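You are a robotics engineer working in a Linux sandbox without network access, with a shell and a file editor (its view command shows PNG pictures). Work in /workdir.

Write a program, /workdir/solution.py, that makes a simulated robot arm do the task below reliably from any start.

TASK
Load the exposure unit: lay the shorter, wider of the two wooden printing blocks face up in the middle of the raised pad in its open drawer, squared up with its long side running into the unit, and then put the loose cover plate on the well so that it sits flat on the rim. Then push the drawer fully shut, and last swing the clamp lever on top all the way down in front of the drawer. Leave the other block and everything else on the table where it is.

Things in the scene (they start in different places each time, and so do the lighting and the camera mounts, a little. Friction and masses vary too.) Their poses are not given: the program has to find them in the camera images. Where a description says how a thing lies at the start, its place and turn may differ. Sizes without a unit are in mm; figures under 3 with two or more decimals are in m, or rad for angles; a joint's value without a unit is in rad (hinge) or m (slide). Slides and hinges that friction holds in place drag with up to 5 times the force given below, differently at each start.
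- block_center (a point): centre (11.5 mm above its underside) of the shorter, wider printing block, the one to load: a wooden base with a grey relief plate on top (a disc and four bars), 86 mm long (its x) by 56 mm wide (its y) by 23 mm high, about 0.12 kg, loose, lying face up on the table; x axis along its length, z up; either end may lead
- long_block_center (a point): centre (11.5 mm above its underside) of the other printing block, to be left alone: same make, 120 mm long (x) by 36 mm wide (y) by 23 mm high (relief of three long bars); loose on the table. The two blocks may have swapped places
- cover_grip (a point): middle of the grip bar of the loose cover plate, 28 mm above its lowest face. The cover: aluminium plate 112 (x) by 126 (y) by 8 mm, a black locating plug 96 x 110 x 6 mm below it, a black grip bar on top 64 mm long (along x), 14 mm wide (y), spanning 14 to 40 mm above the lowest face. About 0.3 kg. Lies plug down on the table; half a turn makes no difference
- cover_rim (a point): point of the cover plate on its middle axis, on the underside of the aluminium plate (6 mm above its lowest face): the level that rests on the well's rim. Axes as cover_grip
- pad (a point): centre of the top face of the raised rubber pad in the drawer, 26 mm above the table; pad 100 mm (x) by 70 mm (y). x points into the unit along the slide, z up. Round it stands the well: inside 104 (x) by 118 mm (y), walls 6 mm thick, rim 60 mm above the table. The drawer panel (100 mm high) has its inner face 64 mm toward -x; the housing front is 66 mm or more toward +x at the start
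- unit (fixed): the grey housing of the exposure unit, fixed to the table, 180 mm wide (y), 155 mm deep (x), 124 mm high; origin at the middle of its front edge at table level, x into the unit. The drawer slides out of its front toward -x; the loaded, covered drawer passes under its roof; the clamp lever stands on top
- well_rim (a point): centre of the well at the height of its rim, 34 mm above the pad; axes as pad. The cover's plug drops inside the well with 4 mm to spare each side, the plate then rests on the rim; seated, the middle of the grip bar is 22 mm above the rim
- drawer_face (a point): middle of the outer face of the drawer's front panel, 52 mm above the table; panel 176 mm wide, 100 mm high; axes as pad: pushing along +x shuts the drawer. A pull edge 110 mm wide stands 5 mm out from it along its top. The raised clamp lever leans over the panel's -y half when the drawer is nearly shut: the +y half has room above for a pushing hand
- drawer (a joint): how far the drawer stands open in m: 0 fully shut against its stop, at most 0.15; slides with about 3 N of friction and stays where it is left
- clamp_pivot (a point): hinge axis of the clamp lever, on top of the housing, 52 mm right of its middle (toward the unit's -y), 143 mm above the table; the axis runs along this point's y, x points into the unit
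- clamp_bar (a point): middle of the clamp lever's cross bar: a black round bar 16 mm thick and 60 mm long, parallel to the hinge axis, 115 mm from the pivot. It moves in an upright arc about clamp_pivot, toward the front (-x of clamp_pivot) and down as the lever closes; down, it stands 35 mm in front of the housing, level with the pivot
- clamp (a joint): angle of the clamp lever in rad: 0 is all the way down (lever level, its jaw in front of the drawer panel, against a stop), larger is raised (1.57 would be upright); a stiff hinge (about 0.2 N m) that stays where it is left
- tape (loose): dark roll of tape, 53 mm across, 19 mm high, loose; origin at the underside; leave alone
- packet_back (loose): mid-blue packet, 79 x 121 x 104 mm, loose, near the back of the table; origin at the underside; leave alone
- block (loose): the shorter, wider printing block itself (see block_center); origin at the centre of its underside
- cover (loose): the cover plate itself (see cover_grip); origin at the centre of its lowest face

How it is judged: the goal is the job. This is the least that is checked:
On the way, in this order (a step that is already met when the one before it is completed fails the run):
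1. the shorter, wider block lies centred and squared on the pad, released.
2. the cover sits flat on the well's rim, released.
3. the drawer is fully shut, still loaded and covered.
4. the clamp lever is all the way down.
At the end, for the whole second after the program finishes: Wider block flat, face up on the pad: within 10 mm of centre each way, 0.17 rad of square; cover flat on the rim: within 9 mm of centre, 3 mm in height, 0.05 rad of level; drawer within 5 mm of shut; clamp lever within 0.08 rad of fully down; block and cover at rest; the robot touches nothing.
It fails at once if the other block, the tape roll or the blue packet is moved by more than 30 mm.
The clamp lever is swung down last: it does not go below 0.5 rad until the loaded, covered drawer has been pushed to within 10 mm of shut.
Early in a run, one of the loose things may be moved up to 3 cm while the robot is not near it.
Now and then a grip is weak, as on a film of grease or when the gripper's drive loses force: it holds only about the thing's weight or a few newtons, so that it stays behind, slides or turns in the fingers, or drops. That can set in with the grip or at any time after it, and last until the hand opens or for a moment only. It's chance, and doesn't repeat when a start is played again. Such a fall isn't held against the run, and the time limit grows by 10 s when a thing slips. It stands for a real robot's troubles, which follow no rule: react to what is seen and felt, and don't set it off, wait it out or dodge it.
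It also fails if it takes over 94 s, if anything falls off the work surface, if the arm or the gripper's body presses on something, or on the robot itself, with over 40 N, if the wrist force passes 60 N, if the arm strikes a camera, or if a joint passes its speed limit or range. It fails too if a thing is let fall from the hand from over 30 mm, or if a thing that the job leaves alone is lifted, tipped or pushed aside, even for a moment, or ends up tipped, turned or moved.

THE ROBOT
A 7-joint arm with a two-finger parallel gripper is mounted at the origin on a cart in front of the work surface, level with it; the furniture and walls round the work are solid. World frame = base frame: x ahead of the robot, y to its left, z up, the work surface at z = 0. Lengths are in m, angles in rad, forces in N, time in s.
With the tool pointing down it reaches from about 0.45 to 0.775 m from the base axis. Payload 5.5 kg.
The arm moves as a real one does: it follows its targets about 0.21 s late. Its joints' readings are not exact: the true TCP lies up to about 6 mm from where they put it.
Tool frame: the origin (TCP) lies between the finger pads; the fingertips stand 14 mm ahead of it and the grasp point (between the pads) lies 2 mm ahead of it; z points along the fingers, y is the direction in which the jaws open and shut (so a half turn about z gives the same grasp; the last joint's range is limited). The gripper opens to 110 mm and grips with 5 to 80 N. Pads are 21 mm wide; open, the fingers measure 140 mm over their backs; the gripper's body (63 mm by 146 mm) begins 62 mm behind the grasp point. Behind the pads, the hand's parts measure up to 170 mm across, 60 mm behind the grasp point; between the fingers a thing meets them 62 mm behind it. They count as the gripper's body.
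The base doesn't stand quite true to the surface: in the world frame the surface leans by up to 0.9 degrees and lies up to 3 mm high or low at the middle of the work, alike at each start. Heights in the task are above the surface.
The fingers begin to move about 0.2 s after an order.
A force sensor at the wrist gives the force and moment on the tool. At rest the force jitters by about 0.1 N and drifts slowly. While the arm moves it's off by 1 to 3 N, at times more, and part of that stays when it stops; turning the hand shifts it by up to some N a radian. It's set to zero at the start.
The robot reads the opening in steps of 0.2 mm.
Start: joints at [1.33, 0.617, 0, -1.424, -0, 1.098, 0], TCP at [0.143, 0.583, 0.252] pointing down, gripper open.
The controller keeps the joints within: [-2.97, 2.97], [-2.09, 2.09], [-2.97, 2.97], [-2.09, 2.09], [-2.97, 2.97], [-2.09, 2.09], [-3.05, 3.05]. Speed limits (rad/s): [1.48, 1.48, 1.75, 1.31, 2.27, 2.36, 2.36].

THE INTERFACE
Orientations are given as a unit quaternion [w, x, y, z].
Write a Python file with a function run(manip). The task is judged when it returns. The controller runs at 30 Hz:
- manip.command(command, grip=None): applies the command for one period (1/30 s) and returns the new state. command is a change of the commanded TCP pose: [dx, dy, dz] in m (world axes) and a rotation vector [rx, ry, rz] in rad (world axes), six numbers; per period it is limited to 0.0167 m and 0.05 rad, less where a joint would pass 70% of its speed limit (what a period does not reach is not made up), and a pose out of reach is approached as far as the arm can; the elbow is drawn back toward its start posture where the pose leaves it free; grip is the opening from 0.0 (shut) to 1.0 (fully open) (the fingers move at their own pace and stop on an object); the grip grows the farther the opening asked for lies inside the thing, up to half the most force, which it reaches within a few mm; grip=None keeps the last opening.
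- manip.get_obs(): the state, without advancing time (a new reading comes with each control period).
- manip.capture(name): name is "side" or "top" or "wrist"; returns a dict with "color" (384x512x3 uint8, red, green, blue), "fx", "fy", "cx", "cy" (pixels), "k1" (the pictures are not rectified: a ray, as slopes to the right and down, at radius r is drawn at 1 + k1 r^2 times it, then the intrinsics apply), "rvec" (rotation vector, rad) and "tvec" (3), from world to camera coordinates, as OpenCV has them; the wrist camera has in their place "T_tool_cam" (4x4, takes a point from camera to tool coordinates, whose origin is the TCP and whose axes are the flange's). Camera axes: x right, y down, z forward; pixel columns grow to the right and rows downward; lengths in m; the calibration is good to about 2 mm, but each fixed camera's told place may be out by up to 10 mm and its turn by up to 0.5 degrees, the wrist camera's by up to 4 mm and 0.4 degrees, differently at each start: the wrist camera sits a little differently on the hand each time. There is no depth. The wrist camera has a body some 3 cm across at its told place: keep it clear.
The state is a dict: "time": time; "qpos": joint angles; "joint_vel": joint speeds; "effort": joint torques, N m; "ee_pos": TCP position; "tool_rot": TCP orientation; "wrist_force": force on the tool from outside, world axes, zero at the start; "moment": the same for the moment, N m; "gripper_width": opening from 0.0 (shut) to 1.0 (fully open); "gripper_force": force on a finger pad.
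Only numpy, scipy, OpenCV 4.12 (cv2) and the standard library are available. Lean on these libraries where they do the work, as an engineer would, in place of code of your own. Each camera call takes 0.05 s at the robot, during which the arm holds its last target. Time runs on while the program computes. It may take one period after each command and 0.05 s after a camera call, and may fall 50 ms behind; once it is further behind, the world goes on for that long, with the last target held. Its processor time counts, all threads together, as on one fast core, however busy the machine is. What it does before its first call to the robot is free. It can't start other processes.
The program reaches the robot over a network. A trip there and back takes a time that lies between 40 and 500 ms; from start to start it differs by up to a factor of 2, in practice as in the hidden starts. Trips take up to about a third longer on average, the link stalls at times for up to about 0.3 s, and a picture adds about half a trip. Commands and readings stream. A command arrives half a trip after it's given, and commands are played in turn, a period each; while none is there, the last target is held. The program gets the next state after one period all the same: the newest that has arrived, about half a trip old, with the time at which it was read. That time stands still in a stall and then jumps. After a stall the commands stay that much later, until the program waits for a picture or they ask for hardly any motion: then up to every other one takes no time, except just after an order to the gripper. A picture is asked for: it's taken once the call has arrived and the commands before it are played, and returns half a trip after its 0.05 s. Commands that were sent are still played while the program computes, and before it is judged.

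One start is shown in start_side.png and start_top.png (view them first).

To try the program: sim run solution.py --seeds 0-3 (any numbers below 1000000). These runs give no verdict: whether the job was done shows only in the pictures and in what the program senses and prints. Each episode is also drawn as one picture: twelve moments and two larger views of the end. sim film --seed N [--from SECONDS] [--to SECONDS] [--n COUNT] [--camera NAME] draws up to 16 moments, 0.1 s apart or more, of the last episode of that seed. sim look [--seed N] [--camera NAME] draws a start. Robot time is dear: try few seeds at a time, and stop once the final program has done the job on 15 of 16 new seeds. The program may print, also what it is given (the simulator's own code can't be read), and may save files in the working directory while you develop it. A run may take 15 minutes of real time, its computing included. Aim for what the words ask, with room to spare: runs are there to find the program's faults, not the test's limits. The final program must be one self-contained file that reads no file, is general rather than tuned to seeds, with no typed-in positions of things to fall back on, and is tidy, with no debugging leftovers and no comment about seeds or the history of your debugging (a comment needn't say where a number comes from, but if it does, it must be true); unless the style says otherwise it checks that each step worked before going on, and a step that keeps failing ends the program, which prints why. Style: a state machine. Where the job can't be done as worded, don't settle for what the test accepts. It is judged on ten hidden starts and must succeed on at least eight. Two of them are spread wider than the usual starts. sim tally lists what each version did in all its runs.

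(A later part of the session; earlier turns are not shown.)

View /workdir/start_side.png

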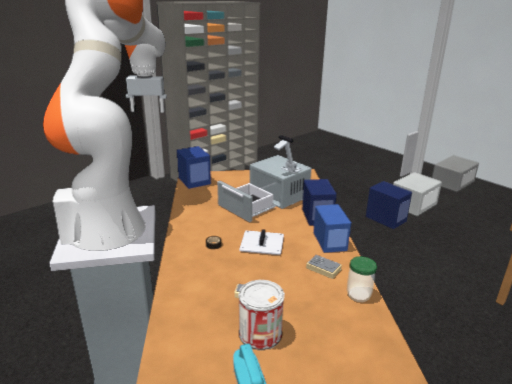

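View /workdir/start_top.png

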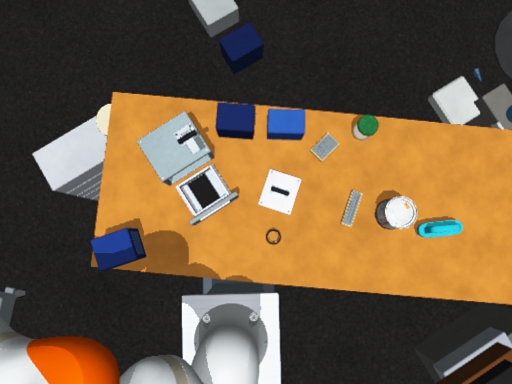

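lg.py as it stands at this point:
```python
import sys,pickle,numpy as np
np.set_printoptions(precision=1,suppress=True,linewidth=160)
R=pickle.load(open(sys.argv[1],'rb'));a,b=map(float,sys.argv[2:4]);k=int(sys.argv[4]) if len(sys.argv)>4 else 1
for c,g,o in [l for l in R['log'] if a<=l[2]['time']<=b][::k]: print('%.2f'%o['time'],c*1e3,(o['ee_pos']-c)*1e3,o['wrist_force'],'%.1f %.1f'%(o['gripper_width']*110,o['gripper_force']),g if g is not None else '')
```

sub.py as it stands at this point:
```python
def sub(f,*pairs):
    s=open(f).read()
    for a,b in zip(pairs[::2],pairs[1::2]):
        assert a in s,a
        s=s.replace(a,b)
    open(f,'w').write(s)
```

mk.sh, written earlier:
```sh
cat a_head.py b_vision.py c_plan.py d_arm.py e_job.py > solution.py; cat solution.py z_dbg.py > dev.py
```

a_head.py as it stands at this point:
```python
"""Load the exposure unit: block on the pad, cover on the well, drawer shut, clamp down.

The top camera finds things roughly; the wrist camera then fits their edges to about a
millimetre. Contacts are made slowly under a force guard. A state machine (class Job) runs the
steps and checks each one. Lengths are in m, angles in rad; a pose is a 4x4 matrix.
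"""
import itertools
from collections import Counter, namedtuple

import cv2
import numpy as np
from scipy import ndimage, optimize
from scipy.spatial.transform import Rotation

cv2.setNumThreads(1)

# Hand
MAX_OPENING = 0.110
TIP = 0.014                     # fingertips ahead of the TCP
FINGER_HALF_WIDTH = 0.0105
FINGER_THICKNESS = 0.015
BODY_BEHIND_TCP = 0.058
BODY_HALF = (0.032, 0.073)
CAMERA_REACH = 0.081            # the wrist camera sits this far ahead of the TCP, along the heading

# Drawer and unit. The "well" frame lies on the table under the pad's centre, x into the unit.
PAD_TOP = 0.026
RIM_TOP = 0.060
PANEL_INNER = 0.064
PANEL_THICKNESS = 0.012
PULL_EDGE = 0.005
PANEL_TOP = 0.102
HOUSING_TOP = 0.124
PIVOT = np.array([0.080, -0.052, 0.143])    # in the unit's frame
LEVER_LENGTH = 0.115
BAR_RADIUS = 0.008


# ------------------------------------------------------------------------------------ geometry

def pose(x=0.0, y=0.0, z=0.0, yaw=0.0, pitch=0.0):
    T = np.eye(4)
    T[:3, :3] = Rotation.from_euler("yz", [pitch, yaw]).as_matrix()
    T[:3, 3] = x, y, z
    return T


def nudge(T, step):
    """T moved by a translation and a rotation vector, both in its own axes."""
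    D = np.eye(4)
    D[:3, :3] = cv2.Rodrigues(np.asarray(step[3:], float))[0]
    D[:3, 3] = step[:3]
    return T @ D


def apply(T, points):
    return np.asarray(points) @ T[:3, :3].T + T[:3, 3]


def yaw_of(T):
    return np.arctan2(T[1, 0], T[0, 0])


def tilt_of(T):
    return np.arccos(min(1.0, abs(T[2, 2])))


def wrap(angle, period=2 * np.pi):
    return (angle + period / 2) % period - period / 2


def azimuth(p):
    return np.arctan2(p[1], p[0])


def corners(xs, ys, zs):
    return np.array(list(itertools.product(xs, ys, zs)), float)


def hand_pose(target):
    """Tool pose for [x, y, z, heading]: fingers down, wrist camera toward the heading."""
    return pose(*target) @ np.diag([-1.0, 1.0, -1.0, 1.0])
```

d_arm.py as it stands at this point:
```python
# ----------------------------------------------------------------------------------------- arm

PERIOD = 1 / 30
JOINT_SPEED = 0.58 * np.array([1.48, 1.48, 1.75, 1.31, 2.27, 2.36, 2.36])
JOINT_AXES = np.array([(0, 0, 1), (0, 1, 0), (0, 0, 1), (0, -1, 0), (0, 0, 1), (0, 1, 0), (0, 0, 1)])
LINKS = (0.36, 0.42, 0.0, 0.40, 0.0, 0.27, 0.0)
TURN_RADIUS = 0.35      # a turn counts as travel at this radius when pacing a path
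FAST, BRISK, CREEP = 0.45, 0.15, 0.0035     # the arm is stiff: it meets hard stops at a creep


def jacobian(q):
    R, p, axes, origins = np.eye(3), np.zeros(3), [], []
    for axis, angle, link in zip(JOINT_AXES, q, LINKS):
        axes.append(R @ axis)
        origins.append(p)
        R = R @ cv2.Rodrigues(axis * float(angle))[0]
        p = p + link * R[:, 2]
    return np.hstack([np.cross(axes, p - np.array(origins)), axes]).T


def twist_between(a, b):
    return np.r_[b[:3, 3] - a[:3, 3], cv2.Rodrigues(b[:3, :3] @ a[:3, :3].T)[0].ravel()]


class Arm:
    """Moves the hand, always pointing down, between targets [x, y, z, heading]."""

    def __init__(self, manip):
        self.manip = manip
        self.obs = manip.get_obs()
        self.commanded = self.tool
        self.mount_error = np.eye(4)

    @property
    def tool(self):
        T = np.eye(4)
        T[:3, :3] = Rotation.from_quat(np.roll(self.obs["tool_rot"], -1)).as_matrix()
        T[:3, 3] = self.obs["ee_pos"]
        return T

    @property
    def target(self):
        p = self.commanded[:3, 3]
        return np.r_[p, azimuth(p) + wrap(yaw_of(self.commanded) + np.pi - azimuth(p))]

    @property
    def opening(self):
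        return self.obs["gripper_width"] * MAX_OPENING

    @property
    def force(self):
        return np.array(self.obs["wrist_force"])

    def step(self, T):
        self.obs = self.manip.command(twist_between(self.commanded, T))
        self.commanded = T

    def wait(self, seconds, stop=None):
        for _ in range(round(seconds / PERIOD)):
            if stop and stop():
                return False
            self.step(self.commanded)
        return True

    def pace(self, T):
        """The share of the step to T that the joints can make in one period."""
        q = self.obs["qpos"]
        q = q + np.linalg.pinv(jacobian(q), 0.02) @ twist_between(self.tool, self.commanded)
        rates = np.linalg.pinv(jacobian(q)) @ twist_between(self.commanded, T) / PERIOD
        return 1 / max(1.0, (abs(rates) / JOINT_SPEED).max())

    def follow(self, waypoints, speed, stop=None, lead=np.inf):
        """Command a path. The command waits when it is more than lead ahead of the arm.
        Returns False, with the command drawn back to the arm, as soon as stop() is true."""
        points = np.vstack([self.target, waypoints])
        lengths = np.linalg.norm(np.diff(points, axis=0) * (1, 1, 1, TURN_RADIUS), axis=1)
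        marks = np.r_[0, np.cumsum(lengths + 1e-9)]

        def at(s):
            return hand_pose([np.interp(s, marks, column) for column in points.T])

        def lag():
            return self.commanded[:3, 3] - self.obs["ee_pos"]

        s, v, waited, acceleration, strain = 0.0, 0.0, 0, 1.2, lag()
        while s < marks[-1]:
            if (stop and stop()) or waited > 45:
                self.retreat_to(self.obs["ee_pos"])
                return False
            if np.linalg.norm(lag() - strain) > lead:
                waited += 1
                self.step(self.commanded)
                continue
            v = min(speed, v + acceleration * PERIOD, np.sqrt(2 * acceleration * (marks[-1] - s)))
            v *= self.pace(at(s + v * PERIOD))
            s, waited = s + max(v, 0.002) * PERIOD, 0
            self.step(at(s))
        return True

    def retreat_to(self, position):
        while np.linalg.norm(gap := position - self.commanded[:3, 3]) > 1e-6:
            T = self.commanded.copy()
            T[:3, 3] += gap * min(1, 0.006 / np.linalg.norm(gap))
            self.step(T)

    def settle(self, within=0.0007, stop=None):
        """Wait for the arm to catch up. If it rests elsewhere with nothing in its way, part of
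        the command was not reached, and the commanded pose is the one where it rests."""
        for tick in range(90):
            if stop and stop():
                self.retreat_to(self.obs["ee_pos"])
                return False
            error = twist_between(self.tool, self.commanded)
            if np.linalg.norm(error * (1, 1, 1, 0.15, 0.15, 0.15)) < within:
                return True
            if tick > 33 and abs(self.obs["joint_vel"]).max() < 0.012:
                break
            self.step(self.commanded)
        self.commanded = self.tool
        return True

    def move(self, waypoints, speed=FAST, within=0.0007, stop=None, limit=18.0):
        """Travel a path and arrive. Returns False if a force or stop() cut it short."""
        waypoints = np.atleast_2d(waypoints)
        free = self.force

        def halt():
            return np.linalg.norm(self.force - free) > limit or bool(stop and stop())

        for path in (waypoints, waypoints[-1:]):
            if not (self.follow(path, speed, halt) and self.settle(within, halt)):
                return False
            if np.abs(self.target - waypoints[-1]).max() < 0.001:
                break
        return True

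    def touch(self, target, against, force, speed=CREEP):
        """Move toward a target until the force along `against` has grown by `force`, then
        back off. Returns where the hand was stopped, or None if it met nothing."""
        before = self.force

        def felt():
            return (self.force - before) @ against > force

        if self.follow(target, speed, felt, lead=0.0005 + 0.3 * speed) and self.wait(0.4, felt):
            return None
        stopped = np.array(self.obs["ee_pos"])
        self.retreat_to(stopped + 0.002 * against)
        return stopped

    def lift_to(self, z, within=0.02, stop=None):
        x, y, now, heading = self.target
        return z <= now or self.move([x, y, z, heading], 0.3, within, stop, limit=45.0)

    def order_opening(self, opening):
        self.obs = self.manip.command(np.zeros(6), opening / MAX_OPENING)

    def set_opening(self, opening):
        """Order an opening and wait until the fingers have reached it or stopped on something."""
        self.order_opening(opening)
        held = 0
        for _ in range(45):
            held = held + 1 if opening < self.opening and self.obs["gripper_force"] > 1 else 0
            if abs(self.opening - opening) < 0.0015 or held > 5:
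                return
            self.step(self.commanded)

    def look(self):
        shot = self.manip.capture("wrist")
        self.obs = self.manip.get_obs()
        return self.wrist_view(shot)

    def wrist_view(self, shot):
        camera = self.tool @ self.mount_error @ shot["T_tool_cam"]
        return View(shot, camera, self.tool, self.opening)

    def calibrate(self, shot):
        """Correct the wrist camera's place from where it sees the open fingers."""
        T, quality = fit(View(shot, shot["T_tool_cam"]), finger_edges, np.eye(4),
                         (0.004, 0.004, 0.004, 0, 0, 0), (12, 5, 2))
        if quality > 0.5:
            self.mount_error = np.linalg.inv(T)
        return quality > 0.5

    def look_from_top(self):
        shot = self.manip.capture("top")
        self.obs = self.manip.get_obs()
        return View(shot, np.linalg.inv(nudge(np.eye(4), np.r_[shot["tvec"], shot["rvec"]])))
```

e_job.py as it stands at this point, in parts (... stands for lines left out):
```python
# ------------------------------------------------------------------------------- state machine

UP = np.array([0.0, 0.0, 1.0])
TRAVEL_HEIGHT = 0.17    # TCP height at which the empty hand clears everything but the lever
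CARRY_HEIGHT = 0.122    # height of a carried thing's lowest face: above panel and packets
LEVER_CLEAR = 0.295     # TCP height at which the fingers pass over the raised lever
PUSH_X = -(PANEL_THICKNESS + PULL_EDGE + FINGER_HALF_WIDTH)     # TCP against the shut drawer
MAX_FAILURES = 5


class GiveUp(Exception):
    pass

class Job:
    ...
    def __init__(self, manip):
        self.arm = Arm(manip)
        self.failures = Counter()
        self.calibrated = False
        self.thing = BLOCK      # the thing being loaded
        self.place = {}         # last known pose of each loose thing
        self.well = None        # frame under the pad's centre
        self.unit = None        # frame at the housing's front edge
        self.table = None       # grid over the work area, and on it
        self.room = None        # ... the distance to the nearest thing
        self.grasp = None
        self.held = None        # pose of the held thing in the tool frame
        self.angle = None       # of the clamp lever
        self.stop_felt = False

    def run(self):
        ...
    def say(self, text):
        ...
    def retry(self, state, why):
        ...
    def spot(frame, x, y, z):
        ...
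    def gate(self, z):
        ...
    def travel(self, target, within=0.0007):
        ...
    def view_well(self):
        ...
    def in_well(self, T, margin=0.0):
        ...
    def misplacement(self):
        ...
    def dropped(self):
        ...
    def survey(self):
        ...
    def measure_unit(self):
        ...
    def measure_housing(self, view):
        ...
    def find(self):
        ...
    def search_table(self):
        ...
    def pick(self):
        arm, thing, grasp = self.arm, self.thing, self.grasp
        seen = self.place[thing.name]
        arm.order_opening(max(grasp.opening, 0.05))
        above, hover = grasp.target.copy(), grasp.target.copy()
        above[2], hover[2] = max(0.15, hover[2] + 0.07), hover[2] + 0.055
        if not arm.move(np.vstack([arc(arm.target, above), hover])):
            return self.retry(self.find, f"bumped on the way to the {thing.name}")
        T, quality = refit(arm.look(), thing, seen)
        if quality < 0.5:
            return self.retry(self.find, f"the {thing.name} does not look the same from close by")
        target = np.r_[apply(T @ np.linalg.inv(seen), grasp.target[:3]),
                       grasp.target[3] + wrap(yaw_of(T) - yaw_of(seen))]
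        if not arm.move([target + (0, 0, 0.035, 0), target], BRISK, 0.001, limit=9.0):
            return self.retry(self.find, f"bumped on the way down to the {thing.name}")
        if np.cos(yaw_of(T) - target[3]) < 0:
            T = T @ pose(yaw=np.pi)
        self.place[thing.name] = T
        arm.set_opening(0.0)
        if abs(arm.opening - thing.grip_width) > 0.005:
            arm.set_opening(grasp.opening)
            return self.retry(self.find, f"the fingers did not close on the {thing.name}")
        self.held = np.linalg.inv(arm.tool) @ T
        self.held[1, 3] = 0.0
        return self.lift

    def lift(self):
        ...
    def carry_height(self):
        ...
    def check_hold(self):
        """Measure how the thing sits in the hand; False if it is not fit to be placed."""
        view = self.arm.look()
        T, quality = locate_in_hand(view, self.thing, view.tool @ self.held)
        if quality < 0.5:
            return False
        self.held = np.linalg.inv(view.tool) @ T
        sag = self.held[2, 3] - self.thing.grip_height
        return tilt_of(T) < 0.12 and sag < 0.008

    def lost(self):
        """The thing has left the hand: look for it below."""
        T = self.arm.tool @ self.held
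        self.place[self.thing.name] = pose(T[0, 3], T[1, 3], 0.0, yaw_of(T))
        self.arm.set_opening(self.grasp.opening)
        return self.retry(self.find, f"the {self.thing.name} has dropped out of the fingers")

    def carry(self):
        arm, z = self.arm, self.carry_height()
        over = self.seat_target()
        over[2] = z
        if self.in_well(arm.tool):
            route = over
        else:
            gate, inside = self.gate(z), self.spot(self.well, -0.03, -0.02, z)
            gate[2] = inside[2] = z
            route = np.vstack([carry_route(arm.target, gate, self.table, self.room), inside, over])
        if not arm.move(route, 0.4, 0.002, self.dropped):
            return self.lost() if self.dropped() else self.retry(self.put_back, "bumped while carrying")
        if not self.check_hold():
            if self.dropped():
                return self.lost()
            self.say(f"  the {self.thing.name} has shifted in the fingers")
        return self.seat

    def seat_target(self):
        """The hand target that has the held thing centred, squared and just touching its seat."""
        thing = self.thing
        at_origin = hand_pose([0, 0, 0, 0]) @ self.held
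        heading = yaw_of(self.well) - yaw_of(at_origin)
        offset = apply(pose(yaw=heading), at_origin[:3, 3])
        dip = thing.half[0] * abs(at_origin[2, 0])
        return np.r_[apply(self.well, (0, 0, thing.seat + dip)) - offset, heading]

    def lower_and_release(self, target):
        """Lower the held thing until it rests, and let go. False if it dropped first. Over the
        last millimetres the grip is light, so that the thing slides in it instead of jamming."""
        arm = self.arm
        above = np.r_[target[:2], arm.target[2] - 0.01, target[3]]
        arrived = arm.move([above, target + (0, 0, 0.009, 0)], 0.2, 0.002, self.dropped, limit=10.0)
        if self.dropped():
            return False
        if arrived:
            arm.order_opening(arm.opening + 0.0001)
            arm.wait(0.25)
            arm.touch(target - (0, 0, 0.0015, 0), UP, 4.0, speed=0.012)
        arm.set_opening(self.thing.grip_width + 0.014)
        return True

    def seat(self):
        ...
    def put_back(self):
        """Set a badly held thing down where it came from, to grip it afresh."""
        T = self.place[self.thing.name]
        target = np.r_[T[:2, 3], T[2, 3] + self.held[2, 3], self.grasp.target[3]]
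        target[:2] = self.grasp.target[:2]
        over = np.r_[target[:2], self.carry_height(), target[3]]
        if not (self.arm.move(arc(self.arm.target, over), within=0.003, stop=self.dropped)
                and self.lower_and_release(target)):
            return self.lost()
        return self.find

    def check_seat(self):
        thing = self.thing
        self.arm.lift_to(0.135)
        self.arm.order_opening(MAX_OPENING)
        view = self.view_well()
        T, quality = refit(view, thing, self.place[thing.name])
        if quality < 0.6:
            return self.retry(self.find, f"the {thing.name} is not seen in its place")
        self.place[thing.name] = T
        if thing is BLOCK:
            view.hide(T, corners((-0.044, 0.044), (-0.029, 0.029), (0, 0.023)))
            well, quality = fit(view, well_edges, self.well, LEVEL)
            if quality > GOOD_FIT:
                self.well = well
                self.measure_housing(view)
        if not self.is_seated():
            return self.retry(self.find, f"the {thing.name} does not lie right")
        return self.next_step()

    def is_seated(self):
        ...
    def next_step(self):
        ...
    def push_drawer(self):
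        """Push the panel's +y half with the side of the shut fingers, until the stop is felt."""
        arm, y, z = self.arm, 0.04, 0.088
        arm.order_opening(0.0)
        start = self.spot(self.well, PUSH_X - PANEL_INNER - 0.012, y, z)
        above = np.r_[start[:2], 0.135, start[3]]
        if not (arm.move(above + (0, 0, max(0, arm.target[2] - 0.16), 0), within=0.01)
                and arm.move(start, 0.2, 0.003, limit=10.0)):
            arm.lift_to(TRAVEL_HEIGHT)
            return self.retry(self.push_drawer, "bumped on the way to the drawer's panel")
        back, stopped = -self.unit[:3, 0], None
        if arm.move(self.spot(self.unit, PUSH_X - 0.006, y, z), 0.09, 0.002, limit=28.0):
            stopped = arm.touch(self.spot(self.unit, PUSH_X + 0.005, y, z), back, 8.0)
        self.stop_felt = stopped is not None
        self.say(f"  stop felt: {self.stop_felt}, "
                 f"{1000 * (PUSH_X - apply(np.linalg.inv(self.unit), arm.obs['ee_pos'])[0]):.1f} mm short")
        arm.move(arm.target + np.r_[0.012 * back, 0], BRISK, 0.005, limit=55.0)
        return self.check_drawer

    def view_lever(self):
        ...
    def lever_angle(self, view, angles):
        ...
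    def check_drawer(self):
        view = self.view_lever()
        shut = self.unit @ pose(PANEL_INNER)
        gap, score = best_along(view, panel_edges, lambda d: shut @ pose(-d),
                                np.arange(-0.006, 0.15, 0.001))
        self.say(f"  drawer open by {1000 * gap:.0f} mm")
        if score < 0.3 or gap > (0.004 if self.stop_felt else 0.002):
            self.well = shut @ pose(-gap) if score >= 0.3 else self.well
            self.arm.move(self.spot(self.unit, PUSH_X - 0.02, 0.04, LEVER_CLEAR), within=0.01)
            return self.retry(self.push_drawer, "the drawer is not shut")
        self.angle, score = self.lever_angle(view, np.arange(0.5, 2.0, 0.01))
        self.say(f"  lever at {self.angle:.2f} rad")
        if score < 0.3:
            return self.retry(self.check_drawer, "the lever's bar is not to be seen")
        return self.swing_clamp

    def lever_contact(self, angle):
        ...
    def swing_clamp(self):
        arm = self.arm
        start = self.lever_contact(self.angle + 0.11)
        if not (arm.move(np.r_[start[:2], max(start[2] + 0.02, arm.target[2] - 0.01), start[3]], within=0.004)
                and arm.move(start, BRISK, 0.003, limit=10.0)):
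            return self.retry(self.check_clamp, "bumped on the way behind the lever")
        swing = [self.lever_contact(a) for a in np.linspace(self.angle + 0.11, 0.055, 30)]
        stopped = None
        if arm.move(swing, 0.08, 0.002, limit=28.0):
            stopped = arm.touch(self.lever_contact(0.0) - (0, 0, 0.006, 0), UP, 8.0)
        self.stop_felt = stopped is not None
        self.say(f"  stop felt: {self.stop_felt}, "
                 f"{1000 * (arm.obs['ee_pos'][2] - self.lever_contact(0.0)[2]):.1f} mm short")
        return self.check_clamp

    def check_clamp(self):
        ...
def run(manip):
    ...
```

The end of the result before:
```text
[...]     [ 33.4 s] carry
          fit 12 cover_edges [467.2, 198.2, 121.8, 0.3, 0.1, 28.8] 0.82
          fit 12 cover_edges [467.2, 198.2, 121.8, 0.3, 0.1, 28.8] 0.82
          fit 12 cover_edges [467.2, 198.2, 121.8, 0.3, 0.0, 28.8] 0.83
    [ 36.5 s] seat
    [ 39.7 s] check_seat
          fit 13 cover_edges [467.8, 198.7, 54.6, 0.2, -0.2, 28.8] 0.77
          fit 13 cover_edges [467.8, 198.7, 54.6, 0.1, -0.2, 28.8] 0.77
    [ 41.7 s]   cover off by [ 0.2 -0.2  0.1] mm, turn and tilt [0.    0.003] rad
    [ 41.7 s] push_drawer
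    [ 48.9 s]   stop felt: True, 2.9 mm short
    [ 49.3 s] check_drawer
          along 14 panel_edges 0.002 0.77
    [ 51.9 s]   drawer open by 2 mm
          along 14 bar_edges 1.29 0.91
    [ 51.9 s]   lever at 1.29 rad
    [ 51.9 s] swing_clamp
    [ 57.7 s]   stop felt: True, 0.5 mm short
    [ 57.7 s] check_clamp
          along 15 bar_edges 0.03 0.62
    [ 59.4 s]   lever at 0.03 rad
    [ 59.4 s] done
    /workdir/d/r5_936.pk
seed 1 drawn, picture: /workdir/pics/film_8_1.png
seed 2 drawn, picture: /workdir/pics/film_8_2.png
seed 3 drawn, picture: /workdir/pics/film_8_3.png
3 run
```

```bash
cd /workdir; cat > pk.py <<'E'
import sys,pickle,numpy as np
for f in sys.argv[1:]:
    R=pickle.load(open(f,'rb'));t=np.array([l[2]['time'] for l in R['log']]);F=np.array([np.linalg.norm(l[2]['wrist_force']) for l in R['log']]);q=np.array([l[2]['qpos'] for l in R['log']])
    out=[];G=F.copy()
    while G.max()>8: i=G.argmax();out.append((round(float(t[i]),1),round(float(F[i]))));G[abs(t-t[i])<2.5]=0
    print(f,sorted(out),'q4',q[:,3].min().round(2),q[:,3].max().round(2),'q7',abs(q[:,6]).max().round(2),'maxgap',np.diff(t).max().round(2))
E
python3 pk.py d/r[345]_*; f=d/r5_936.pk; python3 lg.py $f 24 25.8 2; echo; python3 lg.py $f 15 16.4 2; echo; python3 lg.py $f 41.7 49.3 5; echo; python3 lg.py $f 56 58 3
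```

View /workdir/pics/film_8_3.png

```text
d/r3_935.pk [(29.6, 10), (34.3, 17), (36.8, 31), (42.3, 10), (45.4, 22)] q4 -2.01 -0.68 q7 1.29 maxgap 0.32
d/r4_937.pk [(16.1, 11), (29.4, 10), (33.7, 12), (36.8, 25), (45.9, 31)] q4 -2.02 -0.92 q7 1.29 maxgap 0.34
d/r5_936.pk [(16.2, 11), (39.2, 9), (45.4, 21), (48.9, 34), (54.6, 11), (57.7, 23)] q4 -2.09 -1.14 q7 1.42 maxgap 0.29
24.03 [ 488.8 -142.5   33.3] [-0.  -0.   0.2] [-0.2 -0.2 -0.1] 50.0 0.0 
24.10 [ 488.8 -142.5   33.3] [0.  0.  0.1] [-0.3 -0.4  0. ] 50.0 0.0 
24.16 [ 488.8 -142.5   33.3] [-0.  0.  0.] [-0.2 -0.4 -0.3] 43.3 0.0 
24.23 [ 488.8 -142.5   33.3] [ 0. -0.  0.] [-0.3 -0.2 -0.1] 17.9 0.0 
24.29 [ 488.8 -142.5   33.3] [ 0. -0.  0.] [-0.9 -0.1 -0.5] 13.7 40.0 
24.37 [ 488.8 -142.5   33.3] [-0. -0.  0.] [-0.9  0.  -0.1] 13.7 40.0 
24.42 [ 488.8 -142.5   33.3] [-0. -0. -0.] [-0.7 -0.1 -0.4] 13.7 40.0 
24.50 [ 488.8 -142.5   37.3] [-0.  0. -4.] [-0.9  0.1 -0.2] 13.9 19.9 
24.56 [ 488.8 -142.5   46.6] [ -0.    0.  -13.3] [-0.  -0.1 -2.1] 13.9 19.2 
24.62 [ 488.8 -142.5   61.3] [ -0.    0.  -26.9] [ 0.4 -0.3 -3.1] 13.9 19.1 
24.69 [ 488.8 -142.5   80.6] [ -0.1   0.1 -42.9] [ 0.9 -0.9 -3.4] 13.9 19.1 
24.76 [ 488.8 -142.5  100.6] [ -0.1   0.1 -56.1] [-0. -1. -4.] 13.7 19.1 
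24.82 [ 488.8 -142.5  120.6] [  0.    0.1 -65.2] [-1.2  0.7 -3.6] 12.0 2.3 
24.90 [ 488.8 -142.5  124.3] [  0.4   0.  -52.7] [ 0.2 -0.3 -1. ] 2.5 0.0 
24.96 [ 488.8 -142.5  112.3] [  0.7  -0.  -26.1] [-1.2 -0.1  1.2] 0.6 0.0 
25.02 [ 488.9 -142.5  100.3] [ 1.  -0.1  0.2] [0.7 0.  4.6] 0.4 0.0 
25.09 [ 488.9 -142.5   88.3] [ 0.9 -0.2 18.9] [ 0.1 -0.1  3.4] 0.4 0.0 
25.17 [ 489.  -142.5   76.3] [ 0.6 -0.2 30.3] [-0. -0.  2.] 0.4 0.0 
25.23 [ 489.  -142.5   64.3] [ 0.4 -0.2 37.8] [ 0.2 -0.1  0.9] 0.4 0.0 
25.30 [ 489.  -142.5   64. ] [ 0.3 -0.2 29.1] [ 0.  -0.7  1.5] 0.4 0.0 0.32727272727272727
25.36 [ 489.  -142.5   64. ] [ 0.3 -0.2 21. ] [ 0.5 -0.5 -0.8] 0.4 0.0 
25.43 [ 489.  -142.5   64. ] [ 0.1 -0.1 13.1] [-0.7  0.1 -1.2] 0.4 0.0 
25.50 [ 489.  -142.5   64. ] [ 0.  -0.1  7.4] [-0.5 -0.6 -1.2] 0.4 0.0 
25.56 [ 489.  -142.5   64. ] [-0.  -0.   4.6] [ 0.1 -0.2 -0.7] 7.2 0.0 
25.63 [ 489.  -142.5   64. ] [-0.  -0.   2.4] [ 0.  -0.6 -0.4] 28.3 0.0 
25.69 [ 489.  -142.5   64. ] [ 0.  -0.   1.5] [-0.1 -0.6  0. ] 33.8 0.0 
25.77 [ 489.  -142.5   64. ] [ 0.  -0.   0.8] [-0.1 -0.2 -0. ] 35.5 0.0 1.0

15.18 [468.3 198.7  49.2] [-0.  -0.   1.9] [ 0.1 -0.3 -1.1] 55.7 4.9 
15.24 [468.3 198.7  48.4] [-0.   0.   2.4] [-0.2 -0.3 -0.9] 55.7 4.9 
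15.31 [468.3 198.7  47.6] [-0.  -0.   2.9] [-0.1 -0.2 -1.1] 55.7 4.9 
15.37 [468.3 198.7  46.8] [-0.  -0.   3.3] [ 0.2 -0.3 -1. ] 55.7 4.9 
15.43 [468.3 198.7  46.3] [-0.  -0.   3.5] [ 0.2 -0.2 -1.2] 55.7 4.9 
15.51 [468.3 198.7  46.3] [ 0.  -0.   3.2] [ 0.3 -0.3 -1.3] 55.7 4.9 
15.57 [468.3 198.7  46.3] [-0.  -0.   2.8] [ 0.1 -0.4 -1.1] 55.7 4.9 
15.63 [468.3 198.7  46.3] [-0.  -0.   2.3] [ 0.3 -0.2 -0.9] 55.7 4.9 
15.70 [468.3 198.7  46.3] [-0.  -0.   1.7] [ 0.6 -0.3 -1.2] 55.7 4.9 
15.77 [468.3 198.7  46.3] [-0.  -0.   1.1] [ 0.4 -0.2 -1.3] 55.7 4.9 
15.82 [468.3 198.7  46.3] [-0.1 -0.   0.7] [-2.1 -1.4  9.3] 55.7 4.9 
15.91 [468.3 198.7  46.3] [-0.   0.   0.5] [-2.  -1.1  9.5] 55.7 4.9 
15.97 [468.3 198.7  46.3] [0.  0.  0.4] [-1.8 -1.1  9.6] 55.7 4.9 
16.04 [468.3 198.7  46.3] [0.  0.  0.3] [-2.1 -1.2  9.7] 55.7 4.9 
16.10 [468.3 198.7  46.3] [0.1 0.  0.2] [-1.8 -0.9  9.6] 55.7 4.9 
16.17 [468.3 198.7  46.3] [0.1 0.  0.2] [-2.2 -1.1 11. ] 55.7 4.9 
16.23 [468.3 198.7  46.3] [0.1 0.  0.2] [-2.2 -1.1 10.3] 55.7 4.9 
16.31 [468.3 198.7  46.3] [0.1 0.1 0.2] [-0.5 -0.6 -0.2] 58.7 0.0 
16.37 [468.3 198.7  46.3] [0.  0.  0.1] [ 0.  -0.3 -0.1] 66.7 0.0 

41.71 [421.9 174.  165.5] [ 0.1  0.  -0.1] [-0.1 -0.3 -0.2] 110.0 0.0 0.0
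41.88 [403.5 176.9 158.3] [18.  -2.8  7. ] [ 1.  -0.7  0.3] 110.0 0.0 
42.03 [365.8 182.9 143.7] [45.8 -7.1 17.7] [ 2.2 -0.2  1.1] 77.9 0.0 
42.21 [357.5 184.2 140.5] [26.  -3.2  9.7] [-1.8 -0.3 -1.2] 9.9 0.0 
42.38 [357.5 184.2 140.5] [10.2  0.5  3.1] [-1.3  0.3  0.1] 0.4 0.0 
42.53 [357.5 184.2 127.2] [ 5.7  1.7 14.5] [ 0.1 -0.3  0.8] 0.4 0.0 
42.70 [357.5 184.2  94.8] [ 5.1  2.3 39.1] [-2.2 -1.7  2.1] 0.4 0.0 
42.88 [357.5 184.2  88.5] [ 6.5  3.2 22. ] [ 0.8 -0.1 -1.4] 0.4 0.0 
43.03 [357.5 184.2  88.5] [6.7 3.4 7.4] [-0.4 -0.5 -1.1] 0.4 0.0 
43.20 [357.5 184.2  88.5] [6.8 3.5 2.6] [ 0.3 -0.   0.2] 0.4 0.0 
43.37 [357.5 184.2  88.5] [6.8 3.5 1.4] [-0.1 -0.1  0.2] 0.4 0.0 
43.53 [357.5 184.2  88.5] [6.8 3.5 1.1] [-0.1 -0.1  0.1] 0.4 0.0 
43.71 [357.5 184.2  88.5] [6.8 3.5 1. ] [ 0.  -0.4  0.1] 0.4 0.0 
43.87 [357.5 184.2  88.5] [6.8 3.5 1. ] [ 0.  -0.2  0.3] 0.4 0.0 
44.04 [357.5 184.2  88.5] [6.9 3.5 1. ] [ 0.1 -0.3  0.2] 0.4 0.0 
44.20 [357.5 184.2  88.5] [6.7 3.4 0.5] [-0.2 -0.1 -0.1] 0.4 0.0 
44.38 [357.5 184.2  88.5] [6.5 3.3 0.1] [ 0.1 -0.3  0.2] 0.4 0.0 
44.53 [357.5 184.2  88.5] [6.4 3.3 0. ] [ 0.1 -0.1  0.1] 0.4 0.0 
44.70 [357.5 184.2  88.5] [ 6.4  3.3 -0. ] [-0.1 -0.2  0. ] 0.4 0.0 
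44.87 [357.5 184.2  88.5] [ 6.4  3.3 -0. ] [ 0.1 -0.2  0. ] 0.4 0.0 
45.04 [357.5 184.2  88.5] [ 6.4  3.3 -0. ] [ 0.  -0.1  0.2] 0.4 0.0 
45.21 [365.1 188.2  88.5] [-1.2 -0.7 -0. ] [0.1 0.  0. ] 0.4 0.0 
45.37 [378.  195.3  88.5] [-13.6  -7.5  -0.2] [-1.1 -0.7 -0.1] 0.4 0.0 
45.54 [391.1 202.5  88.5] [-19.6 -10.8  -0.3] [-10.8  -7.   12.4] 0.4 6.1 
45.70 [404.2 209.8  88.5] [-21.6 -11.9  -0.3] [-11.2  -5.7  13.7] 0.4 6.1 
45.87 [417.4 217.   88.5] [-22.  -12.   -0.3] [-11.5  -4.9  13.7] 0.4 6.1 
46.03 [430.5 224.3  88.6] [-22.1 -12.   -0.3] [-12.1  -3.9  13.4] 0.4 6.0 
46.21 [443.6 231.5  88.6] [-21.5 -11.6  -0.3] [-12.5  -2.8  13.6] 0.4 6.1 
46.38 [456.8 238.7  88.6] [-21.5 -11.6  -0.3] [-12.4  -2.   13.1] 0.4 6.0 
46.54 [469.9 246.   88.6] [-21.5 -11.5  -0.3] [-13.   -2.1  11. ] 0.4 6.0 
46.70 [478.5 250.7  88.6] [-17.6  -9.3  -0.3] [-13.4  -1.2  11.5] 0.4 6.0 
46.87 [478.5 250.7  88.6] [-6.7 -3.2 -0.3] [-11.9  -0.2   9.8] 0.4 5.7 
47.04 [478.5 250.7  88.6] [-2.7 -1.  -0.3] [-12.3  -0.9  10. ] 0.4 5.7 
47.20 [478.5 250.7  88.6] [-1.8 -0.5 -0.3] [-12.3  -0.8   9.5] 0.4 5.7 
47.38 [479.  251.   88.6] [-2.  -0.6 -0.3] [-12.8  -1.1   9.7] 0.4 5.7 
47.53 [479.5 251.3  88.6] [-2.2 -0.7 -0.3] [-12.7  -1.1   9.6] 0.4 5.7 
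47.70 [480.  251.6  88.6] [-2.3 -0.8 -0.3] [-12.7  -1.   10.1] 0.4 5.7 
47.88 [480.5 251.8  88.6] [-2.3 -0.8 -0.3] [-12.5  -0.9  10.1] 0.4 5.7 
48.03 [481.  252.1  88.6] [-2.3 -0.7 -0.3] [-12.7  -0.9  10.2] 0.4 5.7 
48.21 [481.5 252.4  88.6] [-2.3 -0.7 -0.3] [-12.4  -0.7  10.2] 0.4 5.7 
48.38 [482.1 252.7  88.6] [-2.2 -0.7 -0.3] [-12.7  -0.5  10.5] 0.4 5.7 
48.54 [482.6 253.   88.6] [-2.2 -0.7 -0.3] [-12.8  -0.4  10.5] 0.4 5.7 
48.70 [483.1 253.3  88.6] [-2.3 -0.8 -0.3] [-15.   -1.6  12.9] 0.4 7.0 
48.88 [480.8 252.5  88.4] [0. 0. 0.] [-22.3  -5.8  20.7] 0.4 11.0 
49.04 [469.3 246.2  88.3] [11.3  6.2 -0.1] [ 0.1  0.9 -0.4] 0.4 0.1 
49.20 [468.6 245.8  88.3] [ 6.1  3.3 -0.2] [ 0.1 -0.8  0.3] 0.4 0.0 

56.02 [544.2 181.9 168.2] [0.9 0.2 1.3] [7.8 1.4 7.2] 0.4 3.6 
56.13 [544.2 181.9 167.8] [0.8 0.2 1.3] [7.6 1.2 7. ] 0.4 3.6 
56.23 [544.2 181.9 167.5] [0.8 0.2 1.4] [7.7 1.1 6.9] 0.4 3.6 
56.33 [544.2 181.9 167.1] [0.8 0.2 1.4] [7.3 1.1 7.2] 0.4 3.6 
56.42 [544.2 181.8 166.8] [0.8 0.2 1.4] [7.3 1.  7.3] 0.4 3.6 
56.52 [544.2 181.8 166.4] [0.8 0.2 1.4] [7.2 1.1 7. ] 0.4 3.6 
56.62 [544.1 181.8 166.1] [0.8 0.2 1.4] [7.  1.1 7.3] 0.4 3.6 
56.73 [544.1 181.8 165.7] [0.8 0.1 1.3] [7.2 1.  7.4] 0.4 3.6 
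56.83 [544.1 181.8 165.4] [0.8 0.2 1.4] [6.9 1.  7.3] 0.4 3.6 
56.93 [544.1 181.8 165. ] [0.8 0.1 1.3] [6.8 0.8 7.1] 0.4 3.6 
57.03 [544.1 181.8 164.7] [0.8 0.1 1.4] [6.7 0.7 7.5] 0.4 3.6 
57.13 [544.1 181.8 164.3] [0.8 0.2 1.4] [6.9 0.8 7.3] 0.4 3.6 
57.23 [544.1 181.8 164. ] [0.8 0.2 1.4] [6.9 0.8 7.8] 0.4 3.7 
57.33 [544.1 181.8 163.6] [0.8 0.1 1.4] [6.7 1.  7.6] 0.4 3.7 
57.42 [544.  181.8 163.3] [0.8 0.2 1.4] [6.6 0.8 7.8] 0.4 3.8 
57.52 [544.  181.8 162.9] [0.8 0.1 1.4] [6.  0.4 8.9] 0.4 4.3 
57.62 [544.8 181.9 164.2] [-0.  0. -0.] [ 3.6 -0.4 17.9] 0.4 8.8 
57.73 [544.8 181.9 170.2] [ 0.  -0.  -6.1] [ 1.1 -1.2 22.3] 0.4 11.0 
57.83 [544.8 181.9 186.2] [ -0.3  -0.1 -21.3] [-0.2 -0.1 -1.2] 0.4 0.0 
57.92 [544.8 181.9 213.5] [ -0.3  -0.1 -44.5] [ 0.7  0.4 -1.4] 0.4 0.0
```

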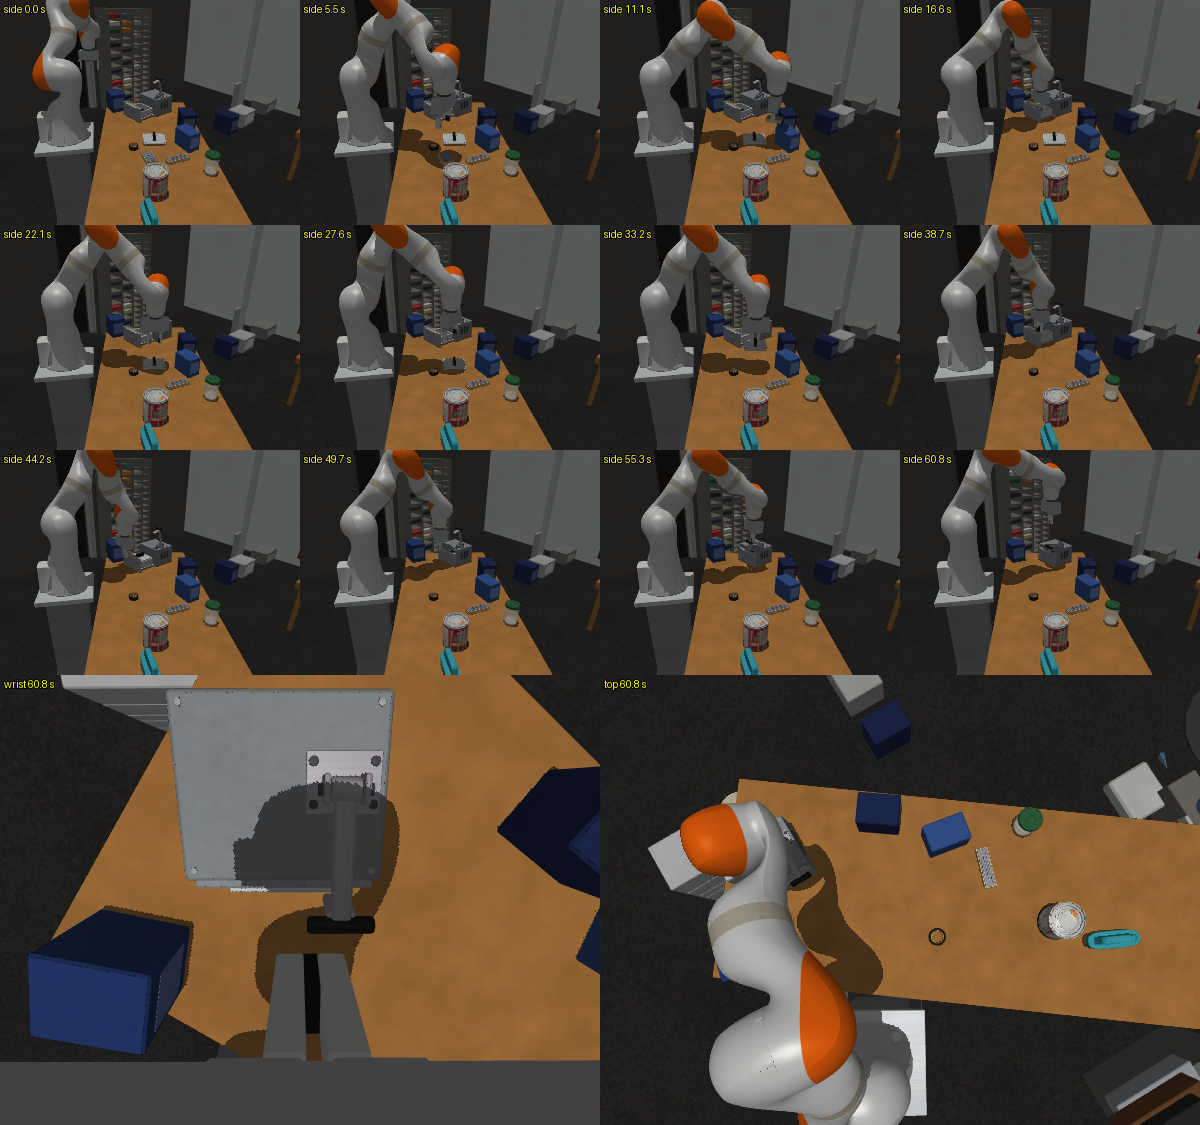

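```bash
cd /workdir; python3 - <<'E'
from sub import sub
sub('a_head.py','''def hand_pose(target):
    """Tool pose for [x, y, z, heading]: fingers down, wrist camera toward the heading."""
    return pose(*target) @ np.diag([-1.0, 1.0, -1.0, 1.0])
''','''def hand_pose(target):
    """Tool pose for [x, y, z, heading]: fingers down, wrist camera toward the heading. At the
    ends of the elbow's range the hand leans just enough to keep the target within reach."""
    T = pose(*target) @ FINGERS_DOWN
    span = np.hypot(np.hypot(*target[:2]), target[2] + WRIST_TO_TCP - SHOULDER_HEIGHT)
    lean = (np.clip(span, *WRIST_SPAN) - span) / WRIST_TO_TCP
    axis = np.array([-np.sin(azimuth(target)), np.cos(azimuth(target)), 0.0])
    T[:3, :3] = cv2.Rodrigues(lean * axis)[0] @ T[:3, :3]
    return T
''','''# Hand
''','''# Arm and hand
SHOULDER_HEIGHT = 0.36
WRIST_TO_TCP = 0.27
WRIST_SPAN = (0.42, 0.80)       # shoulder-to-wrist distances that keep the elbow off its limits
FINGERS_DOWN = np.diag([-1.0, 1.0, -1.0, 1.0])
''','''PULL_EDGE = 0.005
''','''PULL_EDGE = 0.005
SHUT_GAP = 0.002                # between the shut drawer's panel and the housing
''')
sub('d_arm.py','(0.36, 0.42, 0.0, 0.40, 0.0, 0.27, 0.0)','(SHOULDER_HEIGHT, 0.42, 0.0, 0.40, 0.0, WRIST_TO_TCP, 0.0)',
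'0.0035 ','0.003 ','lead=0.0005 +','lead=0.0003 +',
'''        Returns False, with the command drawn back to the arm, as soon as stop() is true."""''','''        Returns False as soon as stop() is true, or if the arm does not follow."""''',
'''waited > 45:
                self.retreat_to(self.obs["ee_pos"])
''','''waited > 45:
''','''            if stop and stop():
                self.retreat_to(self.obs["ee_pos"])
''','''            if stop and stop():
''','''        def halt():
            return np.linalg.norm(self.force - free) > limit or bool(stop and stop())
''','''        def bumped():
            return np.linalg.norm(self.force - free) > limit

        def halt():
            return bumped() or bool(stop and stop())
''','''self.settle(within, halt)):
''','''self.settle(within, halt)):
                if bumped():
                    self.retreat_to(self.obs["ee_pos"])
''','np.abs(self.target - waypoints[-1]).max() < 0.001','abs(twist_between(self.commanded, hand_pose(waypoints[-1]))).max() < 0.001',
'''        before = self.force
''','''        self.wait(0.3)
        before = self.force
''')
sub('e_job.py','hand_pose([0, 0, 0, 0]) @ self.held','FINGERS_DOWN @ self.held',
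'-(PANEL_THICKNESS + PULL_EDGE + FINGER_HALF_WIDTH)     # TCP against the shut drawer','-(SHUT_GAP + PANEL_THICKNESS + PULL_EDGE + FINGER_HALF_WIDTH)  # TCP on the shut drawer',
'PUSH_X - PANEL_INNER - 0.012','PUSH_X - PANEL_INNER - 0.010',
'PUSH_X - 0.006, y, z), 0.09, 0.002, limit=28.0','PUSH_X - 0.004, y, z), 0.09, 0.004, limit=35.0','PUSH_X + 0.005, y, z), back, 8.0','PUSH_X + 0.007, y, z), back, 6.0',
'shut = self.unit @ pose(PANEL_INNER)','shut = self.unit @ pose(PANEL_INNER - SHUT_GAP)','(0.004 if self.stop_felt else 0.002)','(0.0035 if self.stop_felt else 0.0015)',
'swing, 0.08, 0.002, limit=28.0','swing, 0.08, 0.004, limit=35.0','(0, 0, 0.006, 0), UP, 8.0','(0, 0, 0.006, 0), UP, 6.0','0.055, 30)','0.045, 30)',
'''        self.held = None        # pose of the held thing in the tool frame
''','''        self.held = None        # pose of the held thing in the tool frame
        self.held_seen = False  # whether the last look confirmed that pose
        self.gripped = None     # opening with the thing firmly gripped
''','''        self.held = np.linalg.inv(arm.tool) @ T
''','''        self.gripped = arm.opening
        self.held = np.linalg.inv(arm.tool) @ T
''','''        if quality < 0.5:
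            return False
        self.held =''','''        self.held_seen = quality > 0.5
        if not self.held_seen:
            return False
        self.held =''',
'''            self.say(f"  the {self.thing.name} has shifted in the fingers")
''','''            if not self.held_seen or tilt_of(self.held) > 0.35:
                return self.retry(self.put_back, f"the {self.thing.name} has turned in the fingers")
            self.say(f"  the {self.thing.name} has shifted in the fingers")
''',
'''        """Lower the held thing until it rests, and let go. False if it dropped first. Over the
        last millimetres the grip is light, so that the thing slides in it instead of jamming."""
        arm = self.arm
''','''        """Lower the held thing until it rests, and let go. False if it dropped first. The grip
        is eased on the way down, so that the thing slides in it instead of jamming the arm."""
        arm = self.arm
        arm.order_opening(self.gripped - 0.0002)
        near = target + (0, 0, 0.009 if self.held_seen else 0.025, 0)
''','[above, target + (0, 0, 0.009, 0)]','[above, near]','''            arm.order_opening(arm.opening + 0.0001)
            arm.wait(0.25)
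''','''            arm.order_opening(self.gripped + 0.0001)
''',
'''        T = self.place[self.thing.name]
        target = np.r_[T[:2, 3], T[2, 3] + self.held[2, 3], self.grasp.target[3]]
        target[:2] = self.grasp.target[:2]
''','''        target = self.grasp.target.copy()
        target[2] = self.place[self.thing.name][2, 3] + self.hang()
''','''        dip = thing.half[0] * abs(at_origin[2, 0])
        return np.r_[apply(self.well, (0, 0, thing.seat + dip)) - offset, heading]
''','''        seat = apply(self.well, (0, 0, self.thing.seat))
        return np.r_[seat[:2] - offset[:2], seat[2] + self.hang(), heading]
''','''        thing = self.thing
        at_origin''','''        at_origin''','''    def seat_target(self):''','''    def hang(self):
        """How far the held thing's lowest edge hangs below the TCP."""
        return self.held[2, 3] + self.thing.half[0] * abs(self.held[2, 0])

    def seat_target(self):''',
'''        if not arm.move([target + (0, 0, 0.035, 0), target], BRISK, 0.001, limit=9.0):
            return self.retry(self.find, f"bumped on the way down to the {thing.name}")
''','''        awkward = grasp.clearance < 0.004 or tilt_of(T) > 0.08 or T[2, 3] > 0.009
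        near = target + (0, 0, 0.02 if awkward else 0.0, 0)
        if not arm.move([target + (0, 0, 0.035, 0), near], BRISK, 0.001, limit=9.0):
            return self.retry(self.find, f"bumped on the way down to the {thing.name}")
        if awkward:
            arm.touch(target, UP, 4.0, speed=0.007)
''','''        self.arm.set_opening(self.grasp.opening)
        return self.retry(self.find, f"the {self.thing.name} has dropped''','''        self.arm.set_opening(self.thing.grip_width + 0.014)
        return self.retry(self.find, f"the {self.thing.name} has dropped''')
E
cat >> z_dbg.py <<'E'

import json as _js
_CFG=_js.load(open('/workdir/cfg.json'))
_cmd=_M.command
def _command(s,c,g=None):
    j=s.job
    if _CFG and j.held is not None and j.arm.obs['gripper_force']>30 and j.thing.name==_CFG[0][0] and j.arm.obs['ee_pos'][2]>.13:
        ref=j.well if _CFG[0][1]=='well' else j.place[_CFG[0][1]]
        if np.linalg.norm(j.arm.obs['ee_pos'][:2]-ref[:2,3])<_CFG[0][2]:
            print('INJECT',_CFG.pop(0),j.arm.obs['time']);_cmd(s,c,(j.thing.grip_width+.002)/.11);s.n=9;return s.m.get_obs()
    if getattr(s,'n',0):
        s.n-=1
        if not s.n: g=0.
    return _cmd(s,c,g)
_M.command=_command
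E
echo '[["block","well",0.45],["cover","well",0.08]]' > cfg.json; sh mk.sh; sim run dev.py --seeds 3
```

```text
seed 3: ran (51.14 s, 0.94 s of it while the program computed)
  peaks (forces smoothed over 0.04 s; joint_speed as a share of its limit): {'wrist_N': 3.89, 'joint_speed': 0.54}
  printed:
    [  0.0 s] survey
    [  0.1 s] measure_unit
          fit 1 finger_edges [-1.2, 0.5, -1.2, 0.0, 0.0, 0.0] 1.0
          fit 1 well_edges [468.0, 198.8, 0.7, 0.3, -0.2, 28.8] 0.99
          along 1 housing_edges 0.068 0.52
    [  2.6 s] find
          fit 2 block_edges [401.1, -316.2, -2.1, -0.2, -0.1, 97.9] 1.0
          grasp [ 0.401 -0.316  0.019 -1.433] 0.078 0.053
    [  5.0 s] pick
          fit 3 block_edges [401.7, -315.6, -2.3, -0.4, -0.3, 98.0] 1.0
    [  8.4 s] lift
          fit 4 block_edges [401.7, -315.3, 120.9, 0.4, -0.0, -82.0] 1.0
    [  9.6 s] carry
    INJECT ['block', 'well', 0.45] 10.6
    [ 11.9 s]   the block has dropped out of the fingers
    [ 11.9 s] find
          fit 5 block_edges [460.6, -120.6, 3.3, 0.4, -0.1, 80.6] 0.58
          fit 5 block_edges [451.1, -117.6, -6.8, 17.4, -3.7, 78.5] 0.61
          fit 5 block_edges [690.6, -75.2, 3.1, 0.0, -0.0, -7.0] 0.37
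          fit 5 block_edges [690.5, -78.6, -9.1, -9.8, 2.3, -6.8] 0.27
    [ 13.1 s]   the block is not where it was expected
    [ 13.1 s] search_table
    [ 16.3 s] find
          fit 7 block_edges [453.1, -159.3, 0.1, 0.2, 0.2, 80.9] 0.83
          fit 7 block_edges [450.6, -163.5, -1.0, 7.7, 7.1, 85.0] 0.78
          fit 7 block_edges [639.8, -132.4, -0.2, -0.0, -0.1, -4.1] 0.21
          fit 7 block_edges [645.0, -134.3, 0.2, -6.5, -25.6, -1.5] 0.54
          grasp [ 0.456 -0.139  0.021 -1.729] 0.078 0.018
    [ 19.5 s] pick
          fit 8 block_edges [451.2, -155.7, 7.1, 0.2, 0.2, 80.5] 0.5
          fit 8 block_edges [454.9, -158.0, 25.7, -1.3, -1.8, 80.1] 0.62
    [ 27.2 s]   the fingers did not close on the block
    [ 27.2 s] find
          fit 9 block_edges [492.2, -158.2, 0.0, -0.0, 0.0, 80.2] 0.5
          fit 9 block_edges [490.1, -152.6, 43.6, -0.3, -2.4, 80.3] 0.59
          fit 9 block_edges [443.4, -105.8, 2.2, 0.1, 0.1, -9.8] 0.54
          fit 9 block_edges [438.1, -97.1, -19.2, 8.9, -19.0, -14.7] 0.54
    [ 29.8 s]   the block is not where it was expected
    [ 29.8 s] search_table
    [ 32.9 s] find
          fit 11 block_edges [431.9, -166.7, -3.6, -0.0, 0.1, 124.9] 0.08
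          fit 11 block_edges [412.2, -176.5, -4.6, 30.0, 26.6, 109.1] 0.33
          fit 11 block_edges [660.8, -268.9, -1.3, -0.1, -0.1, 19.4] 0.5
          fit 11 block_edges [665.2, -269.6, -5.9, -7.0, -5.9, 18.7] 0.53
    [ 36.0 s]   the block is not where it was expected
    [ 36.0 s] search_table
    [ 39.8 s] find
          fit 13 block_edges [430.7, -168.9, -3.2, -0.1, 0.2, 125.6] 0.11
          fit 13 block_edges [427.7, -185.3, 21.6, 23.7, 21.2, 101.0] 0.43
          fit 13 block_edges [637.3, -135.8, -1.4, -0.0, -0.6, 18.4] 0.33
          fit 13 block_edges [645.1, -133.1, -0.5, -10.9, -24.4, -0.2] 0.55
    [ 43.1 s]   the block is not where it was expected
    [ 43.1 s] search_table
    [ 46.5 s] find
          fit 15 block_edges [431.7, -167.9, -3.3, -0.1, 0.2, 124.7] 0.08
          fit 15 block_edges [416.8, -174.0, -0.7, 20.5, 24.5, 98.8] 0.54
          fit 15 block_edges [660.1, -269.9, 3.3, 0.0, -0.2, 19.6] 0.51
          fit 15 block_edges [660.6, -269.8, 4.4, 0.2, -1.7, 19.5] 0.53
    [ 49.7 s] giving up: the block is not where it was expected, 5 times
    /workdir/d/r6_53.pk
seed 3 drawn, picture: /workdir/pics/film_9_3.png
1 run
```

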